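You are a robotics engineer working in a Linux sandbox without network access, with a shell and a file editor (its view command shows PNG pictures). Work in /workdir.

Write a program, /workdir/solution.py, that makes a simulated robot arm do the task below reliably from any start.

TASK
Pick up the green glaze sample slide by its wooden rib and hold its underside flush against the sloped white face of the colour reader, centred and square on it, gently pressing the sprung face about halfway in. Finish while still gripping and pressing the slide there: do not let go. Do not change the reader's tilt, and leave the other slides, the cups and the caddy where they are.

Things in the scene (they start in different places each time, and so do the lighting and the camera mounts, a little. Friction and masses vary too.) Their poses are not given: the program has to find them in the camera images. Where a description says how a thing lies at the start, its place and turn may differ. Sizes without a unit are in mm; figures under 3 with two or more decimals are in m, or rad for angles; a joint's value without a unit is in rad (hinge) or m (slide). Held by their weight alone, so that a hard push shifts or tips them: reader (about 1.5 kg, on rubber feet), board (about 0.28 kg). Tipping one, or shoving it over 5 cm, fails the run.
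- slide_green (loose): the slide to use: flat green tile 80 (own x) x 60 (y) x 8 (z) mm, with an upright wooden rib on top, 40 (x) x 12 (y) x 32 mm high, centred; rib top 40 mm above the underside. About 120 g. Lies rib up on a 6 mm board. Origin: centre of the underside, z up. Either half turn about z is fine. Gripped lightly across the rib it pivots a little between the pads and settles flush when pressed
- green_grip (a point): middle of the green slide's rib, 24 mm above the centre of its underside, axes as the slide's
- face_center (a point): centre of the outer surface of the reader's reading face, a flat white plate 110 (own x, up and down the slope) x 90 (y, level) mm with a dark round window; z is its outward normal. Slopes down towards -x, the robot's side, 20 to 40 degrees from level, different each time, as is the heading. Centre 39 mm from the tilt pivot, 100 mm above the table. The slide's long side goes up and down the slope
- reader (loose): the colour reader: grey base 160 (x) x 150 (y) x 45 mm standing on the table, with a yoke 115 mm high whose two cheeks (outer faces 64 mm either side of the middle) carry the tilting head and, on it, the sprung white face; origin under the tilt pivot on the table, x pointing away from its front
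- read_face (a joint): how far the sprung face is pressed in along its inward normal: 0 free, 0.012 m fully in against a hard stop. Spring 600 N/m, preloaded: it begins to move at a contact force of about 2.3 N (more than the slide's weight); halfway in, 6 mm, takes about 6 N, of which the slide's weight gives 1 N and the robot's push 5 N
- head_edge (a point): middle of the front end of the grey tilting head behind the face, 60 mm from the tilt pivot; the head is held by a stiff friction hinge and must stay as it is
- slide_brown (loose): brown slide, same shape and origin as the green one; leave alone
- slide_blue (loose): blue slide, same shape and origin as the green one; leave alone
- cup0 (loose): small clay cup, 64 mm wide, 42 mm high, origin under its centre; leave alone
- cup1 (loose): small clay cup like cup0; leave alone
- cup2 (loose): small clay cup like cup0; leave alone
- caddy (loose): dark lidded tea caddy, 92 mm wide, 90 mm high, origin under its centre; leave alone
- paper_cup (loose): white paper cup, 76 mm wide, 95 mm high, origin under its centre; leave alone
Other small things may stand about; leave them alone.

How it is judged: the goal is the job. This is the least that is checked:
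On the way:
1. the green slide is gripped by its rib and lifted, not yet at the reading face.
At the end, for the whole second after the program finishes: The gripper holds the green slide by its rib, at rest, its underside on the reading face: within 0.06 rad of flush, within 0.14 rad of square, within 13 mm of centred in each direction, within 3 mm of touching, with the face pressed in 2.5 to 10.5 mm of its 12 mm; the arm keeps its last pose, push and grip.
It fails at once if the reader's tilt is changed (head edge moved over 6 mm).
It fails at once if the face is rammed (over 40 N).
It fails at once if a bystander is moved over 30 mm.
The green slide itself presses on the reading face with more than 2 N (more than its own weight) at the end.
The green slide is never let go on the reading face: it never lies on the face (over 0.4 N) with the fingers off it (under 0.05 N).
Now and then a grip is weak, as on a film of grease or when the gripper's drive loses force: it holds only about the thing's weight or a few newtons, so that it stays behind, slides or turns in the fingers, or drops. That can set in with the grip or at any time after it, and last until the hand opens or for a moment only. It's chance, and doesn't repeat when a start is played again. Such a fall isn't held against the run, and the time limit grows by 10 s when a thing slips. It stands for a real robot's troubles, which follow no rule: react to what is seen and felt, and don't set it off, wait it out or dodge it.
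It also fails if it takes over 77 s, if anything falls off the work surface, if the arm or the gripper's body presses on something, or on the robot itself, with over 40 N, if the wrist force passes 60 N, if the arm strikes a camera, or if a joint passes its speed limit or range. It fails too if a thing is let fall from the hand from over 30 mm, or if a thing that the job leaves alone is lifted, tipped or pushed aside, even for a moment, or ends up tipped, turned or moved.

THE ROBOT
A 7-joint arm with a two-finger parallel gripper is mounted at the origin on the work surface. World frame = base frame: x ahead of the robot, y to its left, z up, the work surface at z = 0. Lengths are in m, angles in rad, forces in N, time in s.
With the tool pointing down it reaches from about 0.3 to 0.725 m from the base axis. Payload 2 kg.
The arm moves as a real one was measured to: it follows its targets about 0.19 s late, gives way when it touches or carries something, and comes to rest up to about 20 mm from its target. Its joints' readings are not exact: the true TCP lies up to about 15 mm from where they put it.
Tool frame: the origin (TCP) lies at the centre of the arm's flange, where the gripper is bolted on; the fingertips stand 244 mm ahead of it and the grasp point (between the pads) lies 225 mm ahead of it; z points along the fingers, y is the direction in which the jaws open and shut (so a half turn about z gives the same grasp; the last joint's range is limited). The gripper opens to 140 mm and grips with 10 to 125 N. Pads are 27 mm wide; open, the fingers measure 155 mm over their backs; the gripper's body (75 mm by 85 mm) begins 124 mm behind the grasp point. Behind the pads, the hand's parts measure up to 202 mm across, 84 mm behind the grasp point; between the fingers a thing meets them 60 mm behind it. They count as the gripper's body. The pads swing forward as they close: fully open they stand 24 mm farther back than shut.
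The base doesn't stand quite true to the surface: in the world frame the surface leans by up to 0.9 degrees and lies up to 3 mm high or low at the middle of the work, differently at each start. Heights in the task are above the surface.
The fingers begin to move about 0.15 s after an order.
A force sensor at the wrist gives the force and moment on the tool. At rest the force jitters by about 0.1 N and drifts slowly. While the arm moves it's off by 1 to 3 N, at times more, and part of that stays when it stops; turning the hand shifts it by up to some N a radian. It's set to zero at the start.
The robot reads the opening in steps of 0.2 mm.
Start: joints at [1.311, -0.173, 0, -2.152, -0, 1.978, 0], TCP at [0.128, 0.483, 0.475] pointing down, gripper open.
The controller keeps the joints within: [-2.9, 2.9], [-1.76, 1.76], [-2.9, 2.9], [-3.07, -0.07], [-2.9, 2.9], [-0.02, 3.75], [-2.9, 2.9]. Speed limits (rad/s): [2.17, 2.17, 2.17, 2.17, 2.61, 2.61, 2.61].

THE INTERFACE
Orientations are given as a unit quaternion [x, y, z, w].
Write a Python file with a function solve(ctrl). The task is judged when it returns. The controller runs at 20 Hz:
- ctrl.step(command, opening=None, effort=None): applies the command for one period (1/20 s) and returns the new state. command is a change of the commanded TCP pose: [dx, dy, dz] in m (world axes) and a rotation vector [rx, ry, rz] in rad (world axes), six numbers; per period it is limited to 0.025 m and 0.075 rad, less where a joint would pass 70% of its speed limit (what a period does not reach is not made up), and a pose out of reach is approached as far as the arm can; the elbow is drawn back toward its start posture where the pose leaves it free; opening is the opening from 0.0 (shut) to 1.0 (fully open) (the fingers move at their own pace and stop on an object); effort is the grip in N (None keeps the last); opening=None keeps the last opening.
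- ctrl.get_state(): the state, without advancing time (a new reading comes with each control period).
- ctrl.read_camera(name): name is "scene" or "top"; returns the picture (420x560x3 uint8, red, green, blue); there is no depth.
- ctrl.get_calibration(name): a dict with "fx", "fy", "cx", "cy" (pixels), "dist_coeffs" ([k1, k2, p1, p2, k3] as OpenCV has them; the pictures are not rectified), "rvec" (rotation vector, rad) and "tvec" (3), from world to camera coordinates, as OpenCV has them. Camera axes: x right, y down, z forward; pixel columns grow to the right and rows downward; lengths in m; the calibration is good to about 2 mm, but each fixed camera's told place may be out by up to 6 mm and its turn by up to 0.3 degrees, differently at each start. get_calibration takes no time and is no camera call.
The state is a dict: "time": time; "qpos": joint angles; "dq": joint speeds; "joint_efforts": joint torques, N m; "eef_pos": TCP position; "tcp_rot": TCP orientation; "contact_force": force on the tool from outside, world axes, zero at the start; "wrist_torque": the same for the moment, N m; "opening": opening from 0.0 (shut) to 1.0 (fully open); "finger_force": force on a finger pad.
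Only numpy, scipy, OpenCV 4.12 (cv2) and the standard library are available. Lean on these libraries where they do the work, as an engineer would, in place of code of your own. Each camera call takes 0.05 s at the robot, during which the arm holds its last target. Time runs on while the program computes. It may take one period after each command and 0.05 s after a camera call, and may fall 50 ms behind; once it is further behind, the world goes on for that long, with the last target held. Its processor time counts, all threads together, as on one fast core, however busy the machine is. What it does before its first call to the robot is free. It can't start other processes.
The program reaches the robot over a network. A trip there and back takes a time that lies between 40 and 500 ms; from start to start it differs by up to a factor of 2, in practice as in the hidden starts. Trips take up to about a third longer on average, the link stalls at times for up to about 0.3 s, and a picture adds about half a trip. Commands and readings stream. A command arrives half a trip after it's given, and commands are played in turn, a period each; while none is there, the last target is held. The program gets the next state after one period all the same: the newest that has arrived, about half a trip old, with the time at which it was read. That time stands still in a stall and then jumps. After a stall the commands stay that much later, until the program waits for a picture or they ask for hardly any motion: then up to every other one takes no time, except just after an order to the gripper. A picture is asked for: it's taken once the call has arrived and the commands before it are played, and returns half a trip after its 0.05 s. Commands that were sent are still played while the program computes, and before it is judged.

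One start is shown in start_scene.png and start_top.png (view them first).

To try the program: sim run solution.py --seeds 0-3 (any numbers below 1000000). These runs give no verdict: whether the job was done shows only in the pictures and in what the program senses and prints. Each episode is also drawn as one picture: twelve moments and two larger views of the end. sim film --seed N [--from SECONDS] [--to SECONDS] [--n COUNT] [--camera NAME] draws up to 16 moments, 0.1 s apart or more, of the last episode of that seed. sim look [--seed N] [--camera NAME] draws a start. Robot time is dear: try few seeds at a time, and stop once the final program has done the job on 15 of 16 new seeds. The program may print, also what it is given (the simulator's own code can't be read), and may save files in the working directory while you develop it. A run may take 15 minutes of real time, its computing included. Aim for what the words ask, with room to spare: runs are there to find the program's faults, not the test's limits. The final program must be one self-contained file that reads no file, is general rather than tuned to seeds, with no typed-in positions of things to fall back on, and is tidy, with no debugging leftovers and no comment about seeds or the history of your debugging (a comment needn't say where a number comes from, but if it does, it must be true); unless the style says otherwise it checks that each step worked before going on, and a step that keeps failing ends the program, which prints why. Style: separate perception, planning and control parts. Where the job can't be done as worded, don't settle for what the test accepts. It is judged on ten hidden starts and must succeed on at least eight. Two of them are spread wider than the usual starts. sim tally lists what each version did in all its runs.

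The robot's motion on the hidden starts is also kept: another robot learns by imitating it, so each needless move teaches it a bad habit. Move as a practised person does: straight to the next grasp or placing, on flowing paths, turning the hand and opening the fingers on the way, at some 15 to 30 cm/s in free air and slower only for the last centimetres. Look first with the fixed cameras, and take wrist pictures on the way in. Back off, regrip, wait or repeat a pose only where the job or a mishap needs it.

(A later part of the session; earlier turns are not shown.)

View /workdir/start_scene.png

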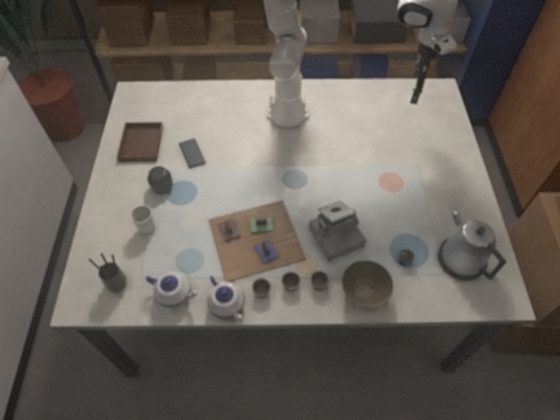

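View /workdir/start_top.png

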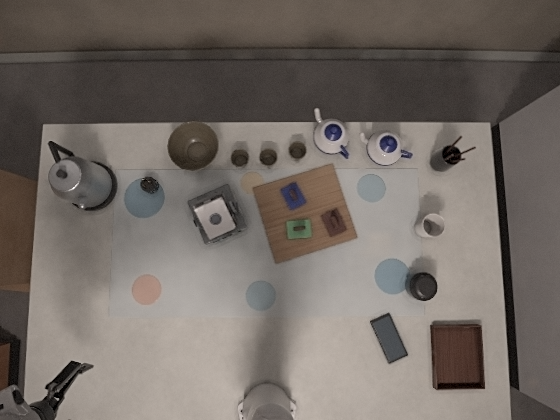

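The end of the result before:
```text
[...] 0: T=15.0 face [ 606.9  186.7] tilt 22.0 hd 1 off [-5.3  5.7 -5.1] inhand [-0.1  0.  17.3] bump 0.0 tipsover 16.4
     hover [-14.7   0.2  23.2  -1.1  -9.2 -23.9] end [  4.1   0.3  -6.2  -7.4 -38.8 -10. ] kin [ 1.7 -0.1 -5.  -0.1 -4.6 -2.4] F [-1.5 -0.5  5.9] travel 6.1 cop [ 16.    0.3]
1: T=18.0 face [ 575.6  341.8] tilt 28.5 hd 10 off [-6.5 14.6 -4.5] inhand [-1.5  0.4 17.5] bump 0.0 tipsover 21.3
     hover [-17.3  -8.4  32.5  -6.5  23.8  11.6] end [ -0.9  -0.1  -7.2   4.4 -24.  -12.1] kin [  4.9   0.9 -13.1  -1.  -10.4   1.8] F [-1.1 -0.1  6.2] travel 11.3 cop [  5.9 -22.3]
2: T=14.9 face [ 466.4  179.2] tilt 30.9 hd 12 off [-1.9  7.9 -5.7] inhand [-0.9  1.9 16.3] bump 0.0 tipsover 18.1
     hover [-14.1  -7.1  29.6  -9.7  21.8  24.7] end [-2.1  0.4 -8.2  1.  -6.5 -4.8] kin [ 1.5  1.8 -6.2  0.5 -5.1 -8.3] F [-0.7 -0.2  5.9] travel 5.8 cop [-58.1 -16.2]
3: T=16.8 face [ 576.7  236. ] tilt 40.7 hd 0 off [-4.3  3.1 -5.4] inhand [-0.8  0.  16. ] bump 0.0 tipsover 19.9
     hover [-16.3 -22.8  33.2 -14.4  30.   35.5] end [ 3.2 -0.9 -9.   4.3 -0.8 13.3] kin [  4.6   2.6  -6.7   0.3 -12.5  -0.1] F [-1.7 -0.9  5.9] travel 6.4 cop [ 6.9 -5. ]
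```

View /workdir/z.png

View /workdir/y.png

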